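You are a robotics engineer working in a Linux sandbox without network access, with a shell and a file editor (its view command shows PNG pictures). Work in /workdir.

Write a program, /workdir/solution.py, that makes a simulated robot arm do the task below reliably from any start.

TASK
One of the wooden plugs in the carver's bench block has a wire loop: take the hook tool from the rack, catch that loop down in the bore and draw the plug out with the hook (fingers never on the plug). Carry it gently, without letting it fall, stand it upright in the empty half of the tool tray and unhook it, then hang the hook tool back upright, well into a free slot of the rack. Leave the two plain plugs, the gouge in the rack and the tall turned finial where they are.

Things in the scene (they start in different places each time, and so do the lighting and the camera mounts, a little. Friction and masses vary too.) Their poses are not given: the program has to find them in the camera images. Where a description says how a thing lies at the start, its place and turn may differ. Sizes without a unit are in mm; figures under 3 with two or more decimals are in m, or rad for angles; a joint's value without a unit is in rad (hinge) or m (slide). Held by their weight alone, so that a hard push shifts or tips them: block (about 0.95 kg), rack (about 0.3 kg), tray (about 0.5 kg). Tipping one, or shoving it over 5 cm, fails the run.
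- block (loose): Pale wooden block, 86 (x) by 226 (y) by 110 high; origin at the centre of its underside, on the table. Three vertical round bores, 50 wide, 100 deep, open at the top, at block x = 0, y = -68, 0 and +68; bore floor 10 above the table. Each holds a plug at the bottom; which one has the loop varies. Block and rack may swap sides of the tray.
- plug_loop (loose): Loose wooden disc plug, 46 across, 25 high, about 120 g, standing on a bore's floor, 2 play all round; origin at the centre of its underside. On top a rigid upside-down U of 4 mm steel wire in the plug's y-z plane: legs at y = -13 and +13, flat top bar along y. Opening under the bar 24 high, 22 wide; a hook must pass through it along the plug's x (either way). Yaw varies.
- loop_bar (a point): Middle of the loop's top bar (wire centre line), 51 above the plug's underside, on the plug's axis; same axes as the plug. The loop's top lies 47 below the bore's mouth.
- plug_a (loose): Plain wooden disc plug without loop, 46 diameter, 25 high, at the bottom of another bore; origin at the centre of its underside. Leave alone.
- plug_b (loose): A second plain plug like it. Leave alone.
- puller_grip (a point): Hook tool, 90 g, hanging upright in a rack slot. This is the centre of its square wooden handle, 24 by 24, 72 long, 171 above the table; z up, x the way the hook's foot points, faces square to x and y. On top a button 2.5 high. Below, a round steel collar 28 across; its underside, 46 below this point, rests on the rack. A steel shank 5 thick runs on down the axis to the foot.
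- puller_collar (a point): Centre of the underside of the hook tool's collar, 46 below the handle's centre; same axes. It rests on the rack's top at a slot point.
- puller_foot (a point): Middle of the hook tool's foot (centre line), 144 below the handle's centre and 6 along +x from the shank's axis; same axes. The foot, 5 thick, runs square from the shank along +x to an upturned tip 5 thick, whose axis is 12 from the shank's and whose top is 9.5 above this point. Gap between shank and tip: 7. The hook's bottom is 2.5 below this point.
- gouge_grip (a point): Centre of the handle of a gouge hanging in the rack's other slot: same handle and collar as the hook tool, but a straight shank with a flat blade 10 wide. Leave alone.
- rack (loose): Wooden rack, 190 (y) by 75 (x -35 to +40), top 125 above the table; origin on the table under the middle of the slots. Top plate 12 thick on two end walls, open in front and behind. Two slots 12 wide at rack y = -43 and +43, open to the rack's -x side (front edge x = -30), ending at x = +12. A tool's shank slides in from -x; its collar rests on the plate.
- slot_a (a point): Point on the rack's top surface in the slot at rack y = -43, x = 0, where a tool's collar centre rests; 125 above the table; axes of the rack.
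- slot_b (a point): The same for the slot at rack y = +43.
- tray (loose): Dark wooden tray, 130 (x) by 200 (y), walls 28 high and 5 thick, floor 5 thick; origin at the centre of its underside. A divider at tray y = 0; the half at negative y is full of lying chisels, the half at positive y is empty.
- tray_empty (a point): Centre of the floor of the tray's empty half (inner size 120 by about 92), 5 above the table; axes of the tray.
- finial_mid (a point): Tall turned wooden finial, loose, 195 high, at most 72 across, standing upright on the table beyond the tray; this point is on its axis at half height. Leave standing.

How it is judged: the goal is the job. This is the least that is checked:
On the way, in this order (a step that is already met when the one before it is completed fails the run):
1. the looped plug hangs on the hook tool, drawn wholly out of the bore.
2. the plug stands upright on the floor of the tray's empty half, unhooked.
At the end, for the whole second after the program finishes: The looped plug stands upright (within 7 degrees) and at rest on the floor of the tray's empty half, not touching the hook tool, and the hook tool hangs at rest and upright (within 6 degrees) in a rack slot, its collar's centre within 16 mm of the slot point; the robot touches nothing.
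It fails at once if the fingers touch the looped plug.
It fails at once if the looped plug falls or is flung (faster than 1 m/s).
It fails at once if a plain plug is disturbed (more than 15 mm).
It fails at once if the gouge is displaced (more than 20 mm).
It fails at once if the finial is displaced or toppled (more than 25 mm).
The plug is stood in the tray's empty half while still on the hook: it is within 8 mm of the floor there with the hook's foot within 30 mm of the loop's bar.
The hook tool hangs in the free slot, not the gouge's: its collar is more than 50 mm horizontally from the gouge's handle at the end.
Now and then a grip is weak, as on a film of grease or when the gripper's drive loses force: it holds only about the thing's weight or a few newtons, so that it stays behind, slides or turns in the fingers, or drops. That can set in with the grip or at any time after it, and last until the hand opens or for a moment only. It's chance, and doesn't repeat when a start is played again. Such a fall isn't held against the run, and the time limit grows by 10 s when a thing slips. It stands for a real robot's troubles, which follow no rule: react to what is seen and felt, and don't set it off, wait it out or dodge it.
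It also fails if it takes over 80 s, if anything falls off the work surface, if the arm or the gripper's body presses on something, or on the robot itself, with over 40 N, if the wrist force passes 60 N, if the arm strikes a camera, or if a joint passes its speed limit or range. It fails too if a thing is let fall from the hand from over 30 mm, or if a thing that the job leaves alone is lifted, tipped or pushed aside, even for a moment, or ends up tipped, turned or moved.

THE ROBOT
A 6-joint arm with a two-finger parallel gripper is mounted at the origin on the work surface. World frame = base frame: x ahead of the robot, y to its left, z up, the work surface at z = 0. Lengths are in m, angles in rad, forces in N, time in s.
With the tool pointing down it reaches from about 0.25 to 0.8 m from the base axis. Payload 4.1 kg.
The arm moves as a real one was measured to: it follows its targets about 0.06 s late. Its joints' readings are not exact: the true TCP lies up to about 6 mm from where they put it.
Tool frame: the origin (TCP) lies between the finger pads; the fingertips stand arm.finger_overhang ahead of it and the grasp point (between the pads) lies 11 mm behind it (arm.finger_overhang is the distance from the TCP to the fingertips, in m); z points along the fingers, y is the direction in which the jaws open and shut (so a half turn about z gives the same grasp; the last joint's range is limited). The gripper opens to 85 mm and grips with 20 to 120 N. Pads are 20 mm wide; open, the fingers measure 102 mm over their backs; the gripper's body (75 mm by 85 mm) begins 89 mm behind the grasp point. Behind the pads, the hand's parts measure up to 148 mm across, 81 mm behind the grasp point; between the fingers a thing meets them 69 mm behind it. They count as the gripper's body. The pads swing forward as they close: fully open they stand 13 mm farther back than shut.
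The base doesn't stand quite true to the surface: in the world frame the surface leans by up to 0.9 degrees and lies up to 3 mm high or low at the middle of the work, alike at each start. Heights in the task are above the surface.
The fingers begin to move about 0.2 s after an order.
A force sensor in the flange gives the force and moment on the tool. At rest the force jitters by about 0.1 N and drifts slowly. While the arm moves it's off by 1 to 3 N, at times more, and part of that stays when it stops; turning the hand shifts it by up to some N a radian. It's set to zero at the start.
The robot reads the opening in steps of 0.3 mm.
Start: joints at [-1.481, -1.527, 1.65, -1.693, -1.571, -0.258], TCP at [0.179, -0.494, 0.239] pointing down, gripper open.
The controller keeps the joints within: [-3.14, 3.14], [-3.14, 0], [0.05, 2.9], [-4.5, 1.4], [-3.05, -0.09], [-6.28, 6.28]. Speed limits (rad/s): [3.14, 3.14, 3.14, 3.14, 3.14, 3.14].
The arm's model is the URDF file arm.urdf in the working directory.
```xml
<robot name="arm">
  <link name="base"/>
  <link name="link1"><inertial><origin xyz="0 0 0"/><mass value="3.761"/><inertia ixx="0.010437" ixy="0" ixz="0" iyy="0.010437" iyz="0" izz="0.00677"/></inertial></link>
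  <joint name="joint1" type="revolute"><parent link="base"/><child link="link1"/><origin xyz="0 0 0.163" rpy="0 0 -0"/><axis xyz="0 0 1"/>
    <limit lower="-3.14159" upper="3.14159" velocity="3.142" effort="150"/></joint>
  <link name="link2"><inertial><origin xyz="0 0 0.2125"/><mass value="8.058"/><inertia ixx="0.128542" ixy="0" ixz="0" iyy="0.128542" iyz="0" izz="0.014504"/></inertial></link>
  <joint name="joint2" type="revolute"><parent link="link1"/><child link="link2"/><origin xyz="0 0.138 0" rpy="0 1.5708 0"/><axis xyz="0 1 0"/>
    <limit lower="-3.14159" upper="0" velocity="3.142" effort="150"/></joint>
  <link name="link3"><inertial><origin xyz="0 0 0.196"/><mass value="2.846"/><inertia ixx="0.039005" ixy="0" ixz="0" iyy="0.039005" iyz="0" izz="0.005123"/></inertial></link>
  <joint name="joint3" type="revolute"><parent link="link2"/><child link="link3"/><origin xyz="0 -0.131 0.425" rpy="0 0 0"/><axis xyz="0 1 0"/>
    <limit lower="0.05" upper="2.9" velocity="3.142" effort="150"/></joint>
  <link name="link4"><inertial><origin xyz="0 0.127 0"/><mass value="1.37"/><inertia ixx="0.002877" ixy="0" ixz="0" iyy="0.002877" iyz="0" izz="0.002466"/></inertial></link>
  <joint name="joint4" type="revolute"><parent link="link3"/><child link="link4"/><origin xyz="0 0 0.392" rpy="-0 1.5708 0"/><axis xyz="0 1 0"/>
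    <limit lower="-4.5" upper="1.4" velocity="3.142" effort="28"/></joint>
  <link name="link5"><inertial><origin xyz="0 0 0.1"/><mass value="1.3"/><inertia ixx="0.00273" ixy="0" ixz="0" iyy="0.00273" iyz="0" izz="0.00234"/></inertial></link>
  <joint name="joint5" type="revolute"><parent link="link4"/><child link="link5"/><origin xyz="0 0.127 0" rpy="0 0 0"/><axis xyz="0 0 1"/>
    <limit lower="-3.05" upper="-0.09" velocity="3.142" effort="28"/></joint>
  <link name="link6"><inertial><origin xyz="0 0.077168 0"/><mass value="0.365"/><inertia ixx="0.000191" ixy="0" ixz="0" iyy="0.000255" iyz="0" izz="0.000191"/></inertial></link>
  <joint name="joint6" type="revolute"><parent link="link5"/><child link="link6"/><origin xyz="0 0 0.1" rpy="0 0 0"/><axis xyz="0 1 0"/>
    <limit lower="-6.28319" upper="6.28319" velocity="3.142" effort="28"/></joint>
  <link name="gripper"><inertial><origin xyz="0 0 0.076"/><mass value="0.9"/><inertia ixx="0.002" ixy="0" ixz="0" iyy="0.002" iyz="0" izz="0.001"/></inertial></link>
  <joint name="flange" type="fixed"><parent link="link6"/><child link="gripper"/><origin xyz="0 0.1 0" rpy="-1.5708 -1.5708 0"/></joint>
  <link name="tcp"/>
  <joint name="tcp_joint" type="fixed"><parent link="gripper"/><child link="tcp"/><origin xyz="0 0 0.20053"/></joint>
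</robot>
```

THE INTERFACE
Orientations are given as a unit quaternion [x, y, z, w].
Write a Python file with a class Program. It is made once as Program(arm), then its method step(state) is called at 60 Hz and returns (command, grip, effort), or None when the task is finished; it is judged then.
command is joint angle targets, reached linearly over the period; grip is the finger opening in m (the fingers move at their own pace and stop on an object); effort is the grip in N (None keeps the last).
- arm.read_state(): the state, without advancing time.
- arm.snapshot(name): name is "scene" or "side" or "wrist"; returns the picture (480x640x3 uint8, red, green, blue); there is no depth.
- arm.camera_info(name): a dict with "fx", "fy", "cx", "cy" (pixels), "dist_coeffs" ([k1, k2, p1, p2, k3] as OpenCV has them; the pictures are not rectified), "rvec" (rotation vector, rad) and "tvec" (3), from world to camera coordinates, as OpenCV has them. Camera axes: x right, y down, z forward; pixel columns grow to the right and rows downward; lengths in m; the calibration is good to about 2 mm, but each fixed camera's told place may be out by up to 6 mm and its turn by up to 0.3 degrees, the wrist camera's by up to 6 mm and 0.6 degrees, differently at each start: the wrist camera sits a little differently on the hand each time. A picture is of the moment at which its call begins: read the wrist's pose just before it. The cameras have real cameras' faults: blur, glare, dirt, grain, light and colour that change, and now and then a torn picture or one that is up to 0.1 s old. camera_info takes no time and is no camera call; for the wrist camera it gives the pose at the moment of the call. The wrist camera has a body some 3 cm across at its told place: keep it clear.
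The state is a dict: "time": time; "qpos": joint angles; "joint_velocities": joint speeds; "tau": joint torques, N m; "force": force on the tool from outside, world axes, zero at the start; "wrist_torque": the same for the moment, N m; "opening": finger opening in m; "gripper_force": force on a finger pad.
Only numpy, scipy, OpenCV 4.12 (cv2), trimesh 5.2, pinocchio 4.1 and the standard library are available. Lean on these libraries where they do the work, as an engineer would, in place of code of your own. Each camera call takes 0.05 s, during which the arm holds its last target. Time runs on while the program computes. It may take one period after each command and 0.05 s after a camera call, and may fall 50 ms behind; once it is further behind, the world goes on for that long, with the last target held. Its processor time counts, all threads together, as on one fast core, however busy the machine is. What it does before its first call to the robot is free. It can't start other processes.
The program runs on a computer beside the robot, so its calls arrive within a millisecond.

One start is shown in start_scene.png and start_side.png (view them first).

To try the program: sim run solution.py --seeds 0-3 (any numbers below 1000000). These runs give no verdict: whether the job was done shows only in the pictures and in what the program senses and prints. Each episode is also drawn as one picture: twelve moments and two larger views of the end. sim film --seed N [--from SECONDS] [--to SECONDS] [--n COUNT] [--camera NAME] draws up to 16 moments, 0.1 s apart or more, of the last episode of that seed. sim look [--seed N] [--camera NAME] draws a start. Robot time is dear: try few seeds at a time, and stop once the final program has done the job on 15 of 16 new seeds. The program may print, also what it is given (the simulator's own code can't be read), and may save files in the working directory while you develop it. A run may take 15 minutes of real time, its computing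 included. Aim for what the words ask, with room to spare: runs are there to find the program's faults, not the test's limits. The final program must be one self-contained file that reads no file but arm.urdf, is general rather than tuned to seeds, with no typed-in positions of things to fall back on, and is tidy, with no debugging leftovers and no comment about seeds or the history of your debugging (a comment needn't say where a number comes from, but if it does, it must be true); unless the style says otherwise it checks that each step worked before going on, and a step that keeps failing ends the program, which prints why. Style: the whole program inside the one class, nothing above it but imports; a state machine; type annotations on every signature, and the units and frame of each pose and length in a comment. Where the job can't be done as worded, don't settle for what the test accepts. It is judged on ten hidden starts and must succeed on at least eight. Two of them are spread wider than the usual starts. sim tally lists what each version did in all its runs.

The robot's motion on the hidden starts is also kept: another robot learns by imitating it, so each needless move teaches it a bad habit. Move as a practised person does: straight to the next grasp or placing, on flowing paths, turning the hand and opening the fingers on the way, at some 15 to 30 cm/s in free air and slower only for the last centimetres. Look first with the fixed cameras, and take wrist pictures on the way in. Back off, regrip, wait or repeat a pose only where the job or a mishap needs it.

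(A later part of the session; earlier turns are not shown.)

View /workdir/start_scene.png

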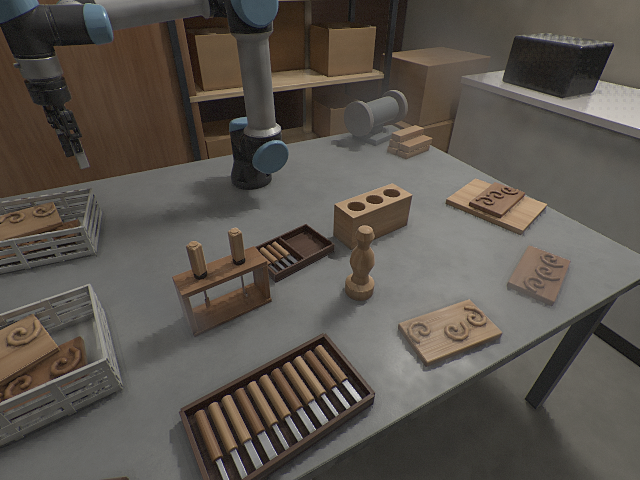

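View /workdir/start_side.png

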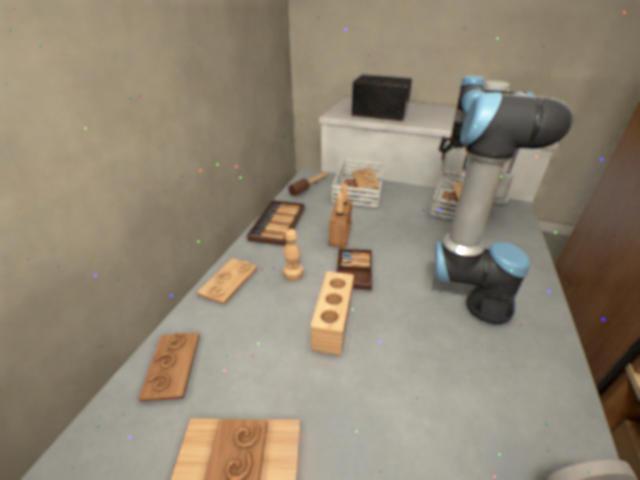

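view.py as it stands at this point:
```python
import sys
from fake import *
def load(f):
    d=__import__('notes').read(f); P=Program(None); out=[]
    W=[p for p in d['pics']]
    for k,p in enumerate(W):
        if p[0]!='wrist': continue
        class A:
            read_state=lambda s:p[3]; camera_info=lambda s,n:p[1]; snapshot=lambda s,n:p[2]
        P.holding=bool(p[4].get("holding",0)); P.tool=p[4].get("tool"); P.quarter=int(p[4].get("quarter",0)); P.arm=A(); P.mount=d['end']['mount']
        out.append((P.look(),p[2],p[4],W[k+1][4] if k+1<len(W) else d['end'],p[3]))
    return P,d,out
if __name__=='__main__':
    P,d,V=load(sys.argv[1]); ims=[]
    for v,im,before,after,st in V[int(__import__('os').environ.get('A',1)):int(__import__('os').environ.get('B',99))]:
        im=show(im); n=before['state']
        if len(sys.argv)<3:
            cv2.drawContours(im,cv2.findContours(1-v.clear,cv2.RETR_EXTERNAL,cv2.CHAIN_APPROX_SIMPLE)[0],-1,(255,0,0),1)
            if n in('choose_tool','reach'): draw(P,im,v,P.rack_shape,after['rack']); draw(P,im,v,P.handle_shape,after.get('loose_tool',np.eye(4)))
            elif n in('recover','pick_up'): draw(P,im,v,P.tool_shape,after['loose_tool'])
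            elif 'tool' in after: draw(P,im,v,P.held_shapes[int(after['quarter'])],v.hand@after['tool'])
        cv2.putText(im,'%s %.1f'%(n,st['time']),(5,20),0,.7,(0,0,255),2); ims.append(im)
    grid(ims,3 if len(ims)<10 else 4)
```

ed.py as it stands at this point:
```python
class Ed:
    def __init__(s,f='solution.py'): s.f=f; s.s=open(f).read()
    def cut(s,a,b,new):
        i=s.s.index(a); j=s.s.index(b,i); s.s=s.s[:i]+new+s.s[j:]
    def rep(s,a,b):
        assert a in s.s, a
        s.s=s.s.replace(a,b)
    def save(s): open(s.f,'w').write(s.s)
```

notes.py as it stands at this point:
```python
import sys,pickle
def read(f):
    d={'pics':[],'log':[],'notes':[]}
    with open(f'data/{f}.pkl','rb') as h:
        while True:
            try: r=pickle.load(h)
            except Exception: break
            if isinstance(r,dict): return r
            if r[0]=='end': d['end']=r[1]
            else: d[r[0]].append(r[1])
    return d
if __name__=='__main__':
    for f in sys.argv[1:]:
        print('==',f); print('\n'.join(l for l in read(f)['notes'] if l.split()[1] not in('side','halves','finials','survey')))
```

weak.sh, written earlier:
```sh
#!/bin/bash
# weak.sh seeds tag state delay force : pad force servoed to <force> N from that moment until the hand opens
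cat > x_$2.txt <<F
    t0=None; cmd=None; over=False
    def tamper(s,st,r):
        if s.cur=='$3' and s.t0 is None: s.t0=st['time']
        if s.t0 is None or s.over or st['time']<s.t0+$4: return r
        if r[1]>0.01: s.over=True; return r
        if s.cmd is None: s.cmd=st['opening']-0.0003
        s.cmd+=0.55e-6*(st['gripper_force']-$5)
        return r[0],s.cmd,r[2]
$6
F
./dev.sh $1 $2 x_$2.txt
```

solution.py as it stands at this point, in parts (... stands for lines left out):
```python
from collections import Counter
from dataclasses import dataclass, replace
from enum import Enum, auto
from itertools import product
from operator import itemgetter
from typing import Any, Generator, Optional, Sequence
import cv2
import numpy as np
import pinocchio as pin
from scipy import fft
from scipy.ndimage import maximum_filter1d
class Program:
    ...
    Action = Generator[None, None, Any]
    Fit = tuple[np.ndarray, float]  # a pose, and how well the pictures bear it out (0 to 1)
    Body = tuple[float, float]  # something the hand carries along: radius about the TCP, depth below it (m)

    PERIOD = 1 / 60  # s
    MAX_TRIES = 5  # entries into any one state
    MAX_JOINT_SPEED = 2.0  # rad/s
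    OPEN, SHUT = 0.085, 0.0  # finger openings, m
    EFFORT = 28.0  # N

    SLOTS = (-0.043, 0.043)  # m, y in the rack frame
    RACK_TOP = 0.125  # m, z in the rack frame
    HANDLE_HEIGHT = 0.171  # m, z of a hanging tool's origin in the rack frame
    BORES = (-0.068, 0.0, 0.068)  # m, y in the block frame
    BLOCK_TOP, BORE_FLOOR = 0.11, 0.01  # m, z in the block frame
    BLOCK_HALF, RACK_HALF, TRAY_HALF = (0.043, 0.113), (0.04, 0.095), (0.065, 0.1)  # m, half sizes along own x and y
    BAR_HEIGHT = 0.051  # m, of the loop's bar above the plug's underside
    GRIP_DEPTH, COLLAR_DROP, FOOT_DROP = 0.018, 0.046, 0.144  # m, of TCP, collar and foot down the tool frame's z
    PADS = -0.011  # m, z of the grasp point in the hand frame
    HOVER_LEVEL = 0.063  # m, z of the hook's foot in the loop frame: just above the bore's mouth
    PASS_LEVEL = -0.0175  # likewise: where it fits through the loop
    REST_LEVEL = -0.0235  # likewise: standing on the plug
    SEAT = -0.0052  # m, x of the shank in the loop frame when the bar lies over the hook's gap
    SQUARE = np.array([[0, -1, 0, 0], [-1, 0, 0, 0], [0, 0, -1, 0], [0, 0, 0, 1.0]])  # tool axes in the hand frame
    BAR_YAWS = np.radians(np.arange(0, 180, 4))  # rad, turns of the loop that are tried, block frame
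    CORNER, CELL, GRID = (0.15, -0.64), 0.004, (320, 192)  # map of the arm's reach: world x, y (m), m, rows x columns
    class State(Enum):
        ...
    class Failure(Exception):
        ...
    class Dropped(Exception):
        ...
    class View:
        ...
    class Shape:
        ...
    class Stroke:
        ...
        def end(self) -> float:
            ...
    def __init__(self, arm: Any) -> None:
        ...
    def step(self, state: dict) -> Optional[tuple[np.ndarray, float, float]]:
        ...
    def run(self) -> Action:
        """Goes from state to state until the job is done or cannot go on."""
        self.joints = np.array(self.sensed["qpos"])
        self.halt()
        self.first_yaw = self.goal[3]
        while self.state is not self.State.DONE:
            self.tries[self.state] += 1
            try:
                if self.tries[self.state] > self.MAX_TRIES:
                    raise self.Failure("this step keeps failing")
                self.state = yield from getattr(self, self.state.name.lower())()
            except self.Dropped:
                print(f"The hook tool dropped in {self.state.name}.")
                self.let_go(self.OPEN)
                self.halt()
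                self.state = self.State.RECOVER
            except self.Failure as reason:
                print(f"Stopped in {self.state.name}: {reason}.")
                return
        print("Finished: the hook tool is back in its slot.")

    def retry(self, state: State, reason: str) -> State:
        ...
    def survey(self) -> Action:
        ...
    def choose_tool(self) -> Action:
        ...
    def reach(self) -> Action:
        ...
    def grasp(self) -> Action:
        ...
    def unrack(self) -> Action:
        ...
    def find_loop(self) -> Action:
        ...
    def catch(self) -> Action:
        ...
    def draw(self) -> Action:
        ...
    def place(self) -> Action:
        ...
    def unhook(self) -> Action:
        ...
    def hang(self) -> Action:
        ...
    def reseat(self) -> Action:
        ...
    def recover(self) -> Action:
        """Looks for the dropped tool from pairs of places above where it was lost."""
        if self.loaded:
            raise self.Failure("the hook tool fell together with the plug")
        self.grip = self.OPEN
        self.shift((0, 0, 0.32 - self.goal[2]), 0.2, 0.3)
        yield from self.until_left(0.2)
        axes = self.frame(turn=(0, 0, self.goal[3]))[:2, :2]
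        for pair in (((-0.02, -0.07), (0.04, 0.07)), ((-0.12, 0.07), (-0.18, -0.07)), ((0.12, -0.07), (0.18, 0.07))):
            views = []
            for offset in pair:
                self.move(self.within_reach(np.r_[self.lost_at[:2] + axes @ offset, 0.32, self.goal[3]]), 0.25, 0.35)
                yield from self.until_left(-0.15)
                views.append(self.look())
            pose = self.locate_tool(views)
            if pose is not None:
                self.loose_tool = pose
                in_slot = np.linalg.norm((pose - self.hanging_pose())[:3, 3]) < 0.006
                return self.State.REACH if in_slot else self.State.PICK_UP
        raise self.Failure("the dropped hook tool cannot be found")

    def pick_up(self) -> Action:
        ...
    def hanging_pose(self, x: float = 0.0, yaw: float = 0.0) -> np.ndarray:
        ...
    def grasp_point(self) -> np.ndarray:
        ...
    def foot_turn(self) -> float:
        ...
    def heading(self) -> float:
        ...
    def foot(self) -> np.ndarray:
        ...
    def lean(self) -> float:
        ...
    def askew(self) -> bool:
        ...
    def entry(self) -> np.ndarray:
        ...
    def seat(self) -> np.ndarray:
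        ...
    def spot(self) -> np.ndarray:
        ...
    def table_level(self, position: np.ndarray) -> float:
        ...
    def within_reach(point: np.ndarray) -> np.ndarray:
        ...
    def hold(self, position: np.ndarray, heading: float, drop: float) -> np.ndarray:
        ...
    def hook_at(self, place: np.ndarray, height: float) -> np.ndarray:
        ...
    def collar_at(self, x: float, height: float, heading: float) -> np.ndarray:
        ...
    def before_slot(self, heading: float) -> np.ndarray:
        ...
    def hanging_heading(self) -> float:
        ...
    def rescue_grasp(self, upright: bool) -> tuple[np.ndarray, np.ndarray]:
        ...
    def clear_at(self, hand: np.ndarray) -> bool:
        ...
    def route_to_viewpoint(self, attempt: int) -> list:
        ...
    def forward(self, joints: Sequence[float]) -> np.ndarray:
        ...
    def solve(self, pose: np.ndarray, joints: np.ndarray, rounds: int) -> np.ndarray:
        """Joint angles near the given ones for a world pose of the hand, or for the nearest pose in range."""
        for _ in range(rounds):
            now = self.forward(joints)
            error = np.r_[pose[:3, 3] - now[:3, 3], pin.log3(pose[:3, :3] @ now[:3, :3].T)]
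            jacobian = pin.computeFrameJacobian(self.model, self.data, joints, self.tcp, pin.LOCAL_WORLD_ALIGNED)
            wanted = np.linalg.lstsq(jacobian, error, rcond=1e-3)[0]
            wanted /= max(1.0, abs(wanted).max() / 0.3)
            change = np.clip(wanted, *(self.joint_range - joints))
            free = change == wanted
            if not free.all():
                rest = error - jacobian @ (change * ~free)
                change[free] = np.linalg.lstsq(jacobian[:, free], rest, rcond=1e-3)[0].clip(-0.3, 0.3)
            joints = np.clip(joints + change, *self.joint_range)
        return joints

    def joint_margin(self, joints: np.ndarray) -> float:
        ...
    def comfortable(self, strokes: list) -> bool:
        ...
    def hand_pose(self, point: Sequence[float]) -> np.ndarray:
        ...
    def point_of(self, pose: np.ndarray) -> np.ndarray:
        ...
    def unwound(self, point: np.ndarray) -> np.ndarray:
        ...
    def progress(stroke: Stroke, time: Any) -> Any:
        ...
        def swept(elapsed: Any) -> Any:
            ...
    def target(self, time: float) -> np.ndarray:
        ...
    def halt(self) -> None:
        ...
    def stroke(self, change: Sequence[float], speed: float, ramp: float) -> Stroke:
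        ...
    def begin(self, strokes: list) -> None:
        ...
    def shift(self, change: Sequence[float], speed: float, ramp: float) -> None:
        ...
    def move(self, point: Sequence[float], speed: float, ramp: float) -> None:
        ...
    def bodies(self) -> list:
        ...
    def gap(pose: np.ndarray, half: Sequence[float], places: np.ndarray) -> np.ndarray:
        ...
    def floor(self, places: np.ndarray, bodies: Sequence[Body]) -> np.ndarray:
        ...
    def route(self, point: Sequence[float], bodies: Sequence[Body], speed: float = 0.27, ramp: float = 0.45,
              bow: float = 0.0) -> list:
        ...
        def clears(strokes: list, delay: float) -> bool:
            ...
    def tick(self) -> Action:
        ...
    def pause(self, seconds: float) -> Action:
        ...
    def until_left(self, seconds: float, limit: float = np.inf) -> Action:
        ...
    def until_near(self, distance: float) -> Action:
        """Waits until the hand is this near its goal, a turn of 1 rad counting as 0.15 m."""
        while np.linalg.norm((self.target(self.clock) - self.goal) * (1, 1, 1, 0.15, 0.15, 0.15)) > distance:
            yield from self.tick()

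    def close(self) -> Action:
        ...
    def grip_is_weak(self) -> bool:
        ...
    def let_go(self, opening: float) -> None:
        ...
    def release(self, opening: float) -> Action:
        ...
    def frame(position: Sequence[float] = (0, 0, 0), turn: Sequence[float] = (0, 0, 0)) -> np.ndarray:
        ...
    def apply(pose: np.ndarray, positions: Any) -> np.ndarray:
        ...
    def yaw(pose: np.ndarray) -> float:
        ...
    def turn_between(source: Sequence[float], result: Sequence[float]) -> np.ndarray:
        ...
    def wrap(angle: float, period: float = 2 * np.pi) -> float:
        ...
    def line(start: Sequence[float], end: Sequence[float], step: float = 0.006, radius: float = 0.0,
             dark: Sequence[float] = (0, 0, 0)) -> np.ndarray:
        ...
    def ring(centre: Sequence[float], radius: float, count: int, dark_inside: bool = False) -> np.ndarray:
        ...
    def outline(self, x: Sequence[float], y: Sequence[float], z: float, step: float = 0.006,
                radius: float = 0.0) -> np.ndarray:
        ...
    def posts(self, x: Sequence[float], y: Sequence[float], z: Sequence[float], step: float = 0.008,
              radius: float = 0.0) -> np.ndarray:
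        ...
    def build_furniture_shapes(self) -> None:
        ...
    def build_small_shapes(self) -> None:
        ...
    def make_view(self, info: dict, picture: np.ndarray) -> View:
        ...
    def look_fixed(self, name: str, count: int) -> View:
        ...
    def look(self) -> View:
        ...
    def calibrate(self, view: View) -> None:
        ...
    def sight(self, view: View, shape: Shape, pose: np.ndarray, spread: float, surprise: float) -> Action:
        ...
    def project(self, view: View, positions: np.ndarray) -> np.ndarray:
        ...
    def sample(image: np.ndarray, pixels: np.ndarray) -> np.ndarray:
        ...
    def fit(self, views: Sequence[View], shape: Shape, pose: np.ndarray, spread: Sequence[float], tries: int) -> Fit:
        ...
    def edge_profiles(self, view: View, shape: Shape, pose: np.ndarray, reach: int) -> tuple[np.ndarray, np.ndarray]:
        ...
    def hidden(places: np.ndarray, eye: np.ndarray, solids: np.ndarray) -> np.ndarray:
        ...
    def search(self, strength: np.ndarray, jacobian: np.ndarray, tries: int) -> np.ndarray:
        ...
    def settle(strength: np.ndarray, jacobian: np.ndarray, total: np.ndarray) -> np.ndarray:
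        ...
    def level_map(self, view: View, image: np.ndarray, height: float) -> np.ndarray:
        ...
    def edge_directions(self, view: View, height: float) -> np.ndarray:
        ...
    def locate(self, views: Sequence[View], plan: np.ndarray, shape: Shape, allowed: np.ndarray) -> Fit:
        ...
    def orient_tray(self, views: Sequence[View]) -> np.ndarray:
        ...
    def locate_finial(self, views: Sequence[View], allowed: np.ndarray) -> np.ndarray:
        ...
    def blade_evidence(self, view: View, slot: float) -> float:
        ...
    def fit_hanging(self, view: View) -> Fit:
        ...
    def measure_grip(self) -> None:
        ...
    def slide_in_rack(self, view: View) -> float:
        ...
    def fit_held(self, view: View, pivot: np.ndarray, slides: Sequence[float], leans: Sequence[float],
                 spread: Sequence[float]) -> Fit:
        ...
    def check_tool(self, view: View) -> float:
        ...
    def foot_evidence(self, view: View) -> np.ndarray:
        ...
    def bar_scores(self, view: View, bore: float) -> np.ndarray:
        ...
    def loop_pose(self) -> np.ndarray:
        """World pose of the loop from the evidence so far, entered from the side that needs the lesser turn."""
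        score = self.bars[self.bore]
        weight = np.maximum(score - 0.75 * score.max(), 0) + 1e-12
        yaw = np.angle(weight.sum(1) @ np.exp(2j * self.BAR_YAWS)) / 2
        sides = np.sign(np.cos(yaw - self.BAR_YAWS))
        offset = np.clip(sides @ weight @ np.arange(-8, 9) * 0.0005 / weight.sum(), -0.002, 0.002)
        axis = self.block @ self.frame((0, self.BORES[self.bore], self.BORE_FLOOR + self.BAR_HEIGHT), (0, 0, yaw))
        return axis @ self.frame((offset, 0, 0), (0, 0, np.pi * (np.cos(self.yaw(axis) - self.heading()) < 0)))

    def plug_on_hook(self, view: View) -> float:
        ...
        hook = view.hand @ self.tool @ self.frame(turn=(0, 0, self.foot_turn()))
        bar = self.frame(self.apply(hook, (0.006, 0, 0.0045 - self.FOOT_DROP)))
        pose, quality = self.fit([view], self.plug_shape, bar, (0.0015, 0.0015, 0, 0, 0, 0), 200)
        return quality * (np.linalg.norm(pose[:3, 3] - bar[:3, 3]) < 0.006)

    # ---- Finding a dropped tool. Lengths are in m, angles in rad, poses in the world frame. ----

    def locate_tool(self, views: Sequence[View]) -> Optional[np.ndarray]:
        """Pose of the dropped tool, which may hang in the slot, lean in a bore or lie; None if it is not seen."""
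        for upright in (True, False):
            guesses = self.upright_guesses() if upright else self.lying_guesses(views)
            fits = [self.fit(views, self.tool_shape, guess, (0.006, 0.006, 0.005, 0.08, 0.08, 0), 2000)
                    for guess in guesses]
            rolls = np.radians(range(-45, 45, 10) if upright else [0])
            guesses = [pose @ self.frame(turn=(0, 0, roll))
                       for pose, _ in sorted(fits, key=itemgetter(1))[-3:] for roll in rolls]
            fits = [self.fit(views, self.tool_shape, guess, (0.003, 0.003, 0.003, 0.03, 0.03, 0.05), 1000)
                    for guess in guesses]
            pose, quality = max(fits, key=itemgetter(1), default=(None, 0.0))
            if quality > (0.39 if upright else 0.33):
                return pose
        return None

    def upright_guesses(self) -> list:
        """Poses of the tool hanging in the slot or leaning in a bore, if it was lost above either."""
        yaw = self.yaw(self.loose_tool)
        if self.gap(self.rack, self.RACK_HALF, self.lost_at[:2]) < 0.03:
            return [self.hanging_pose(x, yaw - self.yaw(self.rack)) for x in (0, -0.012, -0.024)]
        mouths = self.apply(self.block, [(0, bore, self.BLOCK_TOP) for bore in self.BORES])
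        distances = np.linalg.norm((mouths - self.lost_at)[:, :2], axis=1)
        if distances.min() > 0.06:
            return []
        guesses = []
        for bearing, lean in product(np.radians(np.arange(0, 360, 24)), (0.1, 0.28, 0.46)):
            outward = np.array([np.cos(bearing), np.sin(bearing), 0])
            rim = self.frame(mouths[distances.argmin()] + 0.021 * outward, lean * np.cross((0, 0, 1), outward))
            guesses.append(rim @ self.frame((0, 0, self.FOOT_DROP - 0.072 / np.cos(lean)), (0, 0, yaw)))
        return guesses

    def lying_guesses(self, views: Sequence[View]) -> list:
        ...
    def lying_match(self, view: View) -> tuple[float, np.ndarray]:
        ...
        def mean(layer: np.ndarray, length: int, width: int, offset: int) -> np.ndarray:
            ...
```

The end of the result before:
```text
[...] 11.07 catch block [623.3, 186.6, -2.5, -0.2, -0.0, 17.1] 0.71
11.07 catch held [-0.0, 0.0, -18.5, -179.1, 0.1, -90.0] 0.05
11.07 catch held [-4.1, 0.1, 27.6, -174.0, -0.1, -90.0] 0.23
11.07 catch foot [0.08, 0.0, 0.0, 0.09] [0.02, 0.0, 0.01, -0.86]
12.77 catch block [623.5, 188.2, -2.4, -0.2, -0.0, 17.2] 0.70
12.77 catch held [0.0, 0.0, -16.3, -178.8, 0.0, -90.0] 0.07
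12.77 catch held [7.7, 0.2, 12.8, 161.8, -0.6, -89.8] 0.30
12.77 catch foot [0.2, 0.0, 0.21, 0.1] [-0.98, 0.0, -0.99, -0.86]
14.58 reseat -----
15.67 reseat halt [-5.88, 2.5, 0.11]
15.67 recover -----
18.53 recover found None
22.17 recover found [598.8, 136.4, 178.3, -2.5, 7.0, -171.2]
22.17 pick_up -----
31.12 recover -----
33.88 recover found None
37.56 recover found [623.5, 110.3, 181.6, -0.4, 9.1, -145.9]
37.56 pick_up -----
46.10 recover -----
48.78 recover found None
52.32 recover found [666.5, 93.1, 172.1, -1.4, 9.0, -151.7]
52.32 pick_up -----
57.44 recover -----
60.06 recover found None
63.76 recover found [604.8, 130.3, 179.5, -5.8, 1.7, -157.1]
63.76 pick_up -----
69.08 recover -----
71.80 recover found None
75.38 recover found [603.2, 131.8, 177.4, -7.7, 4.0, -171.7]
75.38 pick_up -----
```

```bash
cd /workdir && A=3 B=15 python3 view.py wb_9; python3 - <<'E'
from view import *
P,d,V=load('wb_9')
for st,q,g,cur in d['log'][::4]:
    if 9<st['time']<11.5: print('%.2f'%st['time'],cur,vec(P.forward(st['qpos'])),np.round(st['force'],1),'%.2f'%(st['opening']*1e3),round(g*1e3,2),round(st['gripper_force'],1))
E
```

View /workdir/pics/z.png

```text
9.06 catch [ 654.1  116.9  250.6 -180.    -0.   104.7] [-6.8  2.1 -2. ] 23.94 24.03 1.2
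9.12 catch [ 650.1  113.2  249.6 -180.    -0.    99.6] [-6.8  1.9 -1.6] 23.94 24.03 1.2
9.19 catch [ 646.8  110.   248.7 -180.    -0.    95.2] [-6.3  2.6 -1.7] 23.94 24.03 1.1
9.26 catch [ 644.4  107.8  248.2 -180.     0.    92.2] [-6.1  2.3 -1.7] 23.94 24.03 1.1
9.32 catch [ 643.2  106.6  247.9 -180.     0.    90.6] [-6.1  3.2 -2.3] 23.94 24.03 1.1
9.39 catch [ 642.8  106.3  247.8 -180.     0.    90.1] [-5.7  2.9 -1.7] 23.94 24.03 1.1
9.46 catch [ 642.8  106.2  247.7 -180.    -0.    90.1] [-5.8  3.1 -1.4] 23.94 24.03 1.1
9.57 catch [ 642.8  106.3  247.7 -180.    -0.    90. ] [-6.   2.7 -1.5] 23.94 24.03 1.1
9.64 catch [ 642.8  106.3  247.7 -180.    -0.    89.7] [-6.   3.  -1.2] 23.94 24.03 1.1
9.71 catch [ 642.9  106.2  247.7 -180.     0.    88.3] [-5.8  2.7 -1.1] 23.94 24.03 1.1
9.78 catch [ 643.   106.2  247.7 -180.     0.    85.5] [-5.4  2.9 -0.8] 23.94 24.03 1.1
9.84 catch [ 643.1  106.1  247.7 -180.     0.    81.3] [-5.3  2.7 -1.1] 23.94 24.04 1.0
9.91 catch [ 643.3  106.   247.7 -180.     0.    76.3] [-4.7  3.1 -1.1] 23.94 24.04 1.0
9.97 catch [ 643.5  105.8  247.7 -180.     0.    70.9] [-4.5  3.8 -1.8] 23.94 24.04 1.0
10.04 catch [ 643.6  105.7  247.7 -180.     0.    65.6] [-5.7  3.6 -1.1] 23.94 24.04 1.0
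10.11 catch [ 643.8  105.6  247.6 -180.     0.    60.3] [-5.   3.9 -0.7] 23.94 24.04 1.0
10.18 catch [ 644.   105.4  247.7 -180.     0.    54.9] [-4.2  4.2 -1.3] 23.94 24.04 1.0
10.24 catch [ 644.2  105.3  247.6 -180.     0.    49.6] [-3.4  4.1 -1.8] 23.94 24.04 1.0
10.31 catch [ 644.4  105.2  247.6 -180.     0.    44.2] [-3.3  3.7 -1.5] 23.94 24.04 1.0
10.38 catch [ 644.5  105.1  247.6 -180.     0.    38.9] [-2.9  4.1 -1.6] 23.94 24.04 1.0
10.44 catch [ 644.7  104.9  247.6 -180.     0.    33.5] [-3.3  4.3 -1.1] 23.94 24.04 1.0
10.51 catch [ 644.9  104.8  247.6 -180.     0.    28.2] [-3.6  4.2 -1.6] 23.94 24.04 1.0
10.57 catch [ 645.1  104.7  247.6 -180.     0.    22.8] [-2.7  4.6 -2. ] 23.94 24.04 1.0
10.64 catch [ 645.2  104.5  247.6 -180.     0.    17.5] [-1.9  3.8 -2.4] 23.94 24.04 1.0
10.71 catch [ 645.4  104.4  247.6 -180.     0.    12.2] [-2.2  3.5 -2. ] 23.94 24.04 1.0
10.78 catch [ 644.5   92.6  247.6 -179.7   -0.1    8. ] [-2.1  7.9 -1. ] 23.94 24.04 0.3
10.84 catch [ 641.3   66.7  247.5 -179.3   -0.1    5.1] [-1.3 -0.3 -1.1] 23.94 24.04 2.3
10.91 catch [ 637.9   48.9  247.5 -179.1   -0.1    3.3] [-1.  -0.7 -0.7] 23.94 24.04 0.0
10.97 catch [ 636.2   41.6  247.7 -179.    -0.2    2.6] [-2.   1.6 -0.6] 23.94 24.04 0.5
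11.04 catch [ 635.9   40.5  247.8 -178.9   -0.2    2.4] [-1.3  3.4 -1. ] 23.94 24.03 0.0
11.23 catch [ 635.9   41.1  247.7 -178.9   -0.2    2.5] [-1.6  3.5 -0.5] 23.94 24.03 0.0
11.30 catch [ 636.1   41.8  247.7 -178.9   -0.2    2.6] [-2.1  1.9 -0.3] 23.94 24.03 0.0
11.37 catch [ 637.5   47.2  247.7 -179.    -0.2    3.1] [-2.1 -0.6 -0.3] 23.94 24.03 0.0
11.43 catch [ 640.7   62.   247.7 -179.3   -0.1    4.6] [-2.6 -0.1 -0.2] 23.94 24.03 0.0
```

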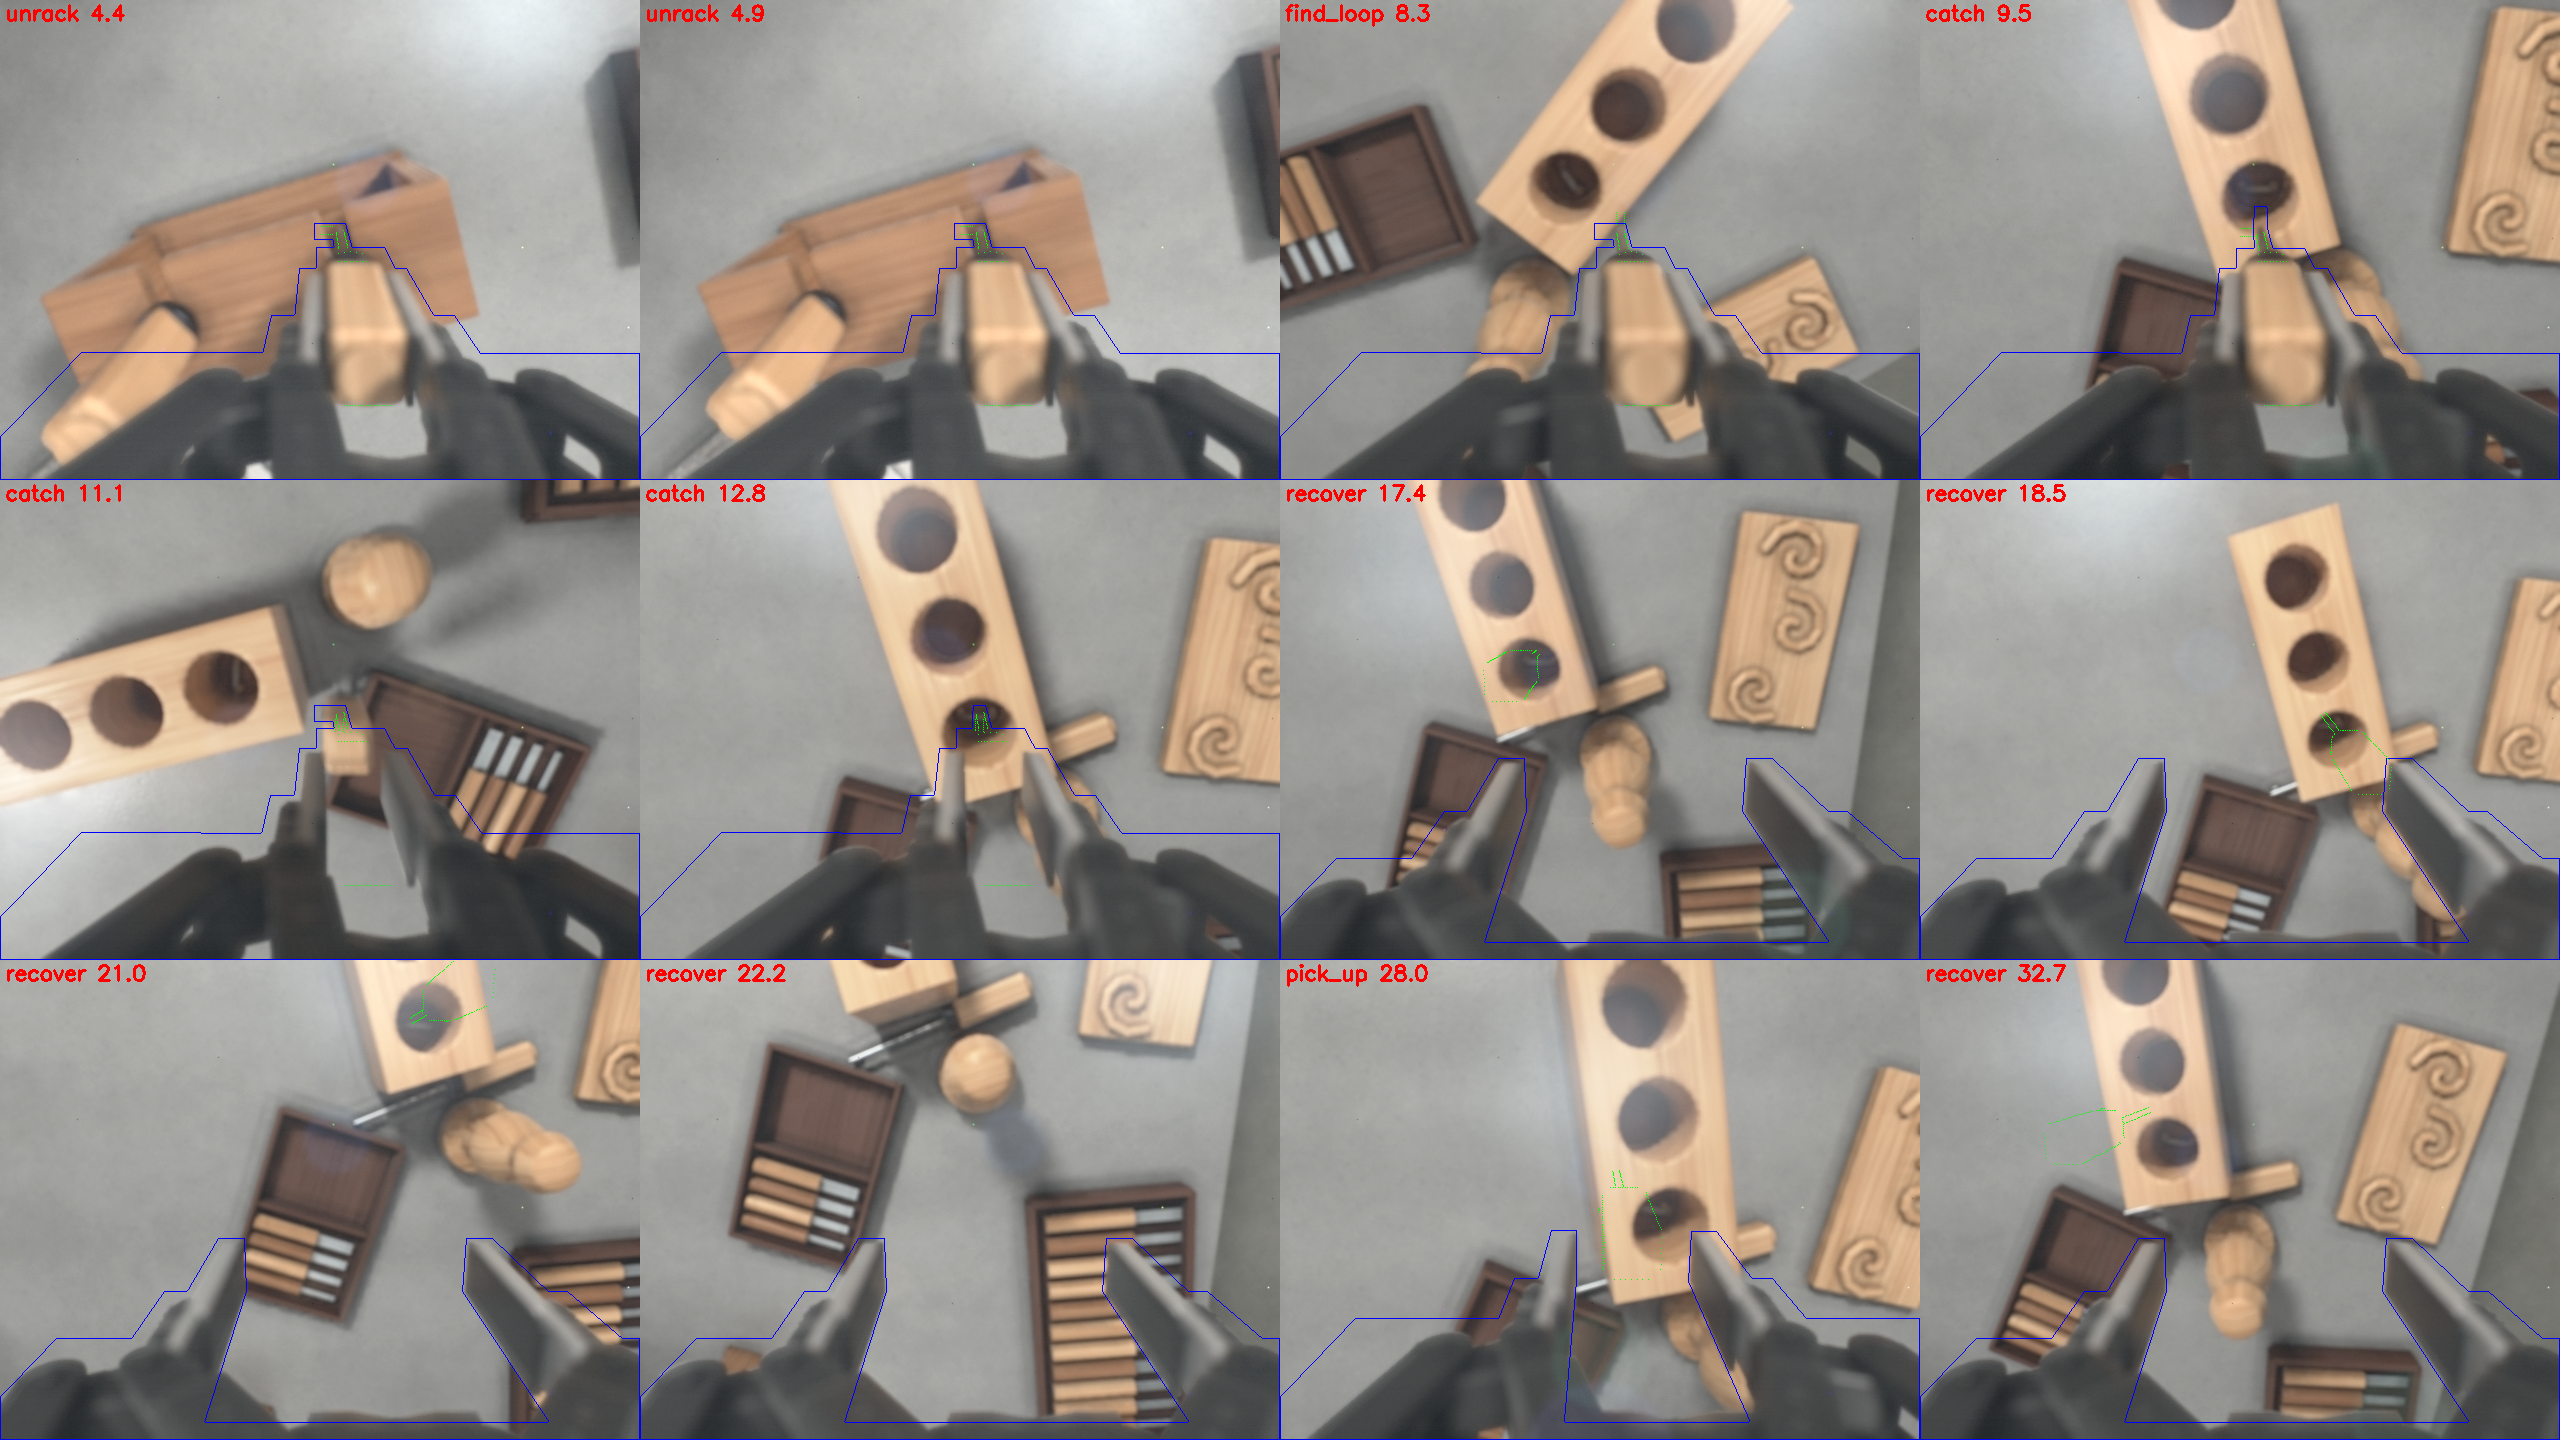

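```bash
cd /workdir && cat > e1.py <<'E'
from ed import Ed
e=Ed()
e.rep('''        """Joint angles near the given ones for a world pose of the hand, or for the nearest pose in range."""
        for _ in range(rounds):
            now = self.forward(joints)
            error = np.r_[pose[:3, 3] - now[:3, 3], pin.log3(pose[:3, :3] @ now[:3, :3].T)]
            jacobian = pin.computeFrameJacobian(self.model, self.data, joints, self.tcp, pin.LOCAL_WORLD_ALIGNED)
''','''        """Joint angles near the given ones for a world pose of the hand, or for the nearest pose in range."""
        for _ in range(rounds):
            now = self.forward(joints)
            error = self.LEVERS * np.r_[pose[:3, 3] - now[:3, 3], pin.log3(pose[:3, :3] @ now[:3, :3].T)]
            jacobian = pin.computeFrameJacobian(self.model, self.data, joints, self.tcp, pin.LOCAL_WORLD_ALIGNED)
            jacobian = self.LEVERS[:, None] * jacobian
''')
e.rep('''    OPEN, SHUT =''','''    LEVERS = np.array([1, 1, 1, 0.15, 0.15, 0.15])  # weigh a shift (m) against a turn (rad) of the hand
    OPEN, SHUT =''')
e.rep('''        """Waits until the hand is this near its goal, a turn of 1 rad counting as 0.15 m."""
        while np.linalg.norm((self.target(self.clock) - self.goal) * (1, 1, 1, 0.15, 0.15, 0.15)) > distance:''','''        """Waits until the hand is this near its goal."""
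        while np.linalg.norm((self.target(self.clock) - self.goal) * self.LEVERS) > distance:''')
e.rep('''        return axis @ self.frame((offset, 0, 0), (0, 0, np.pi * (np.cos(self.yaw(axis) - self.heading()) < 0)))''','''        turn = self.yaw(axis) - self.heading()
        wound_up = abs(self.goal[3] + self.wrap(turn, np.pi) - self.first_yaw) > 3.5
        return axis @ self.frame((offset, 0, 0), (0, 0, np.pi * ((np.cos(turn) < 0) != wound_up)))''')
e.rep('"""World pose of the loop from the evidence so far, entered from the side that needs the lesser turn."""','"""World pose of the loop, entered from the side that needs the lesser turn unless that winds the wrist up."""')
e.cut("    def locate_tool(","    def upright_guesses(",'''    def locate_tool(self, views: Sequence[View], upright: bool) -> Optional[np.ndarray]:
        """Pose of the dropped tool, either more or less upright or else lying; None if it is not seen so."""
        guesses = self.upright_guesses() if upright else self.lying_guesses(views)
        fits = [self.fit(views, self.tool_shape, guess, (0.006, 0.006, 0.005, 0.08, 0.08, 0), 2000)
                for guess in guesses]
        rolls = np.radians(range(-45, 45, 10) if upright else [0])
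        guesses = [pose @ self.frame(turn=(0, 0, roll))
                   for pose, _ in sorted(fits, key=itemgetter(1))[-3:] for roll in rolls]
        fits = [self.fit(views, self.tool_shape, guess, (0.003, 0.003, 0.003, 0.03, 0.03, 0.05), 1000)
                for guess in guesses]
        pose, quality = max(fits, key=itemgetter(1), default=(None, 0.0))
        return pose if quality > (0.39 if upright else 0.33) else None

''')
e.rep('''        for pair in (((-0.02, -0.07), (0.04, 0.07)), ((-0.12, 0.07), (-0.18, -0.07)), ((0.12, -0.07), (0.18, 0.07))):
''','''        overhead = ((-0.02, -0.07), (0.04, 0.07))  # offsets along the hand's x and across it
        for pair in (overhead, ((-0.12, 0.07), (-0.18, -0.07)), ((0.12, -0.07), (0.18, 0.07))):
''')
e.rep('''            pose = self.locate_tool(views)
''','''            pose = self.locate_tool(views, upright=False)
            if pose is None and pair is overhead:
                pose = self.locate_tool(views, upright=True)
''')
e.save()
E
python3 e1.py; sed -i 's/def locate_tool(s,\*a): r=_Base.locate_tool(s,\*a)/def locate_tool(s,*a,**k): r=_Base.locate_tool(s,*a,**k)/' wrap.txt
OMP_NUM_THREADS=1 python3 mc.py 1.4 160 | sed 's/Finished: the hook tool is back in its slot.//' | grep -v "err 0 .*clear \([6-9]\|1.\) ('gouge'"
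./weak.sh 9 wb find_loop 0.0 0.9 "    def grasp_point(s):
        s.foot_direction=s.foot_direction*0
        return _Base.grasp_point(s)+(0,0,0,-np.pi/2)"; python3 notes.py wb_9 | cut -c1-170 | tail -n +12 | grep -v ' bar '; python3 view.py wb_9
```

```text
time [18.6 21.2 26.3] q6 4.929317792664468
116  err 5 HANG clear 7 ('gouge', 'FIND_LOOP2[  8.  77. 357.]') [[636.0, -431.0, 54.0], [532.0, 311.0, -11.0]]
seed 9: ran (28.39 s, 3.49 s of it while the program computed)
  peaks (forces smoothed over 0.04 s; joint_speed as a share of its limit): {'wrist_N': 2.09, 'joint_speed': 0.55}
  printed:
    CATCH: the hook's foot points another way; on to CATCH.
    CATCH: the hook's foot points another way; on to CATCH.
    CATCH: the grip has not held on the way; on to RESEAT.
    The hook tool dropped in RESEAT.
    Stopped in PICK_UP: the dropped hook tool lies where it cannot be gripped.
seed 9 drawn, picture: /workdir/pics/film_47_9.png
1 run
5.13 unrack slide 0.11 [-0.5, -0.0, -18.0, -179.8, 0.0, -90.0] 23.40
5.68 find_loop -----
8.62 find_loop block [622.4, 188.7, -2.7, -0.1, 0.0, 16.8] 0.68
8.62 find_loop held [-0.5, -0.0, -18.3, -179.6, -0.1, -90.0] 0.50
8.62 find_loop foot [0.04, 0.0, 0.01, 0.15] [0.0, 0.0, -0.0, -0.0]
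8.62 catch -----
9.78 catch block [623.2, 188.9, -2.9, -0.1, 0.0, 17.0] 0.67
9.78 catch held [-0.5, -0.0, -18.3, -179.6, -0.2, -90.0] 0.10
9.78 catch held [5.5, -0.1, 21.1, 169.3, 0.1, -90.0] 0.20
9.78 catch foot [0.01, 0.0, 0.08, 0.05] [0.04, 0.0, 0.01, 0.15]
11.51 catch block [622.3, 187.6, -3.1, -0.2, -0.2, 17.0] 0.66
11.51 catch held [-0.4, -0.0, -20.5, -179.1, -0.0, -90.0] 0.19
11.51 catch held [0.1, 0.0, -3.7, 172.4, 0.1, -90.0] 0.32
11.51 catch foot [0.02, 0.0, 0.05, 0.0] [0.04, 0.0, 0.01, -0.85]
13.21 catch block [623.3, 189.3, -3.1, -0.1, -0.2, 17.0] 0.71
13.21 catch held [-0.5, -0.0, -18.1, -179.6, -0.4, -90.0] 0.09
13.21 catch held [1.9, -0.0, -16.2, -155.8, -0.1, -90.0] 0.29
13.21 catch foot [0.19, 0.0, 0.21, 0.12] [-0.96, 0.0, -0.99, -0.85]
15.12 reseat -----
16.20 reseat halt [-5.76, 2.59, -0.19]
16.20 recover -----
19.07 recover found None
19.07 recover found None
22.72 recover found None
26.20 recover found [813.6, 348.9, 6.0, -149.8, 87.0, -136.6]
26.20 pick_up -----
```

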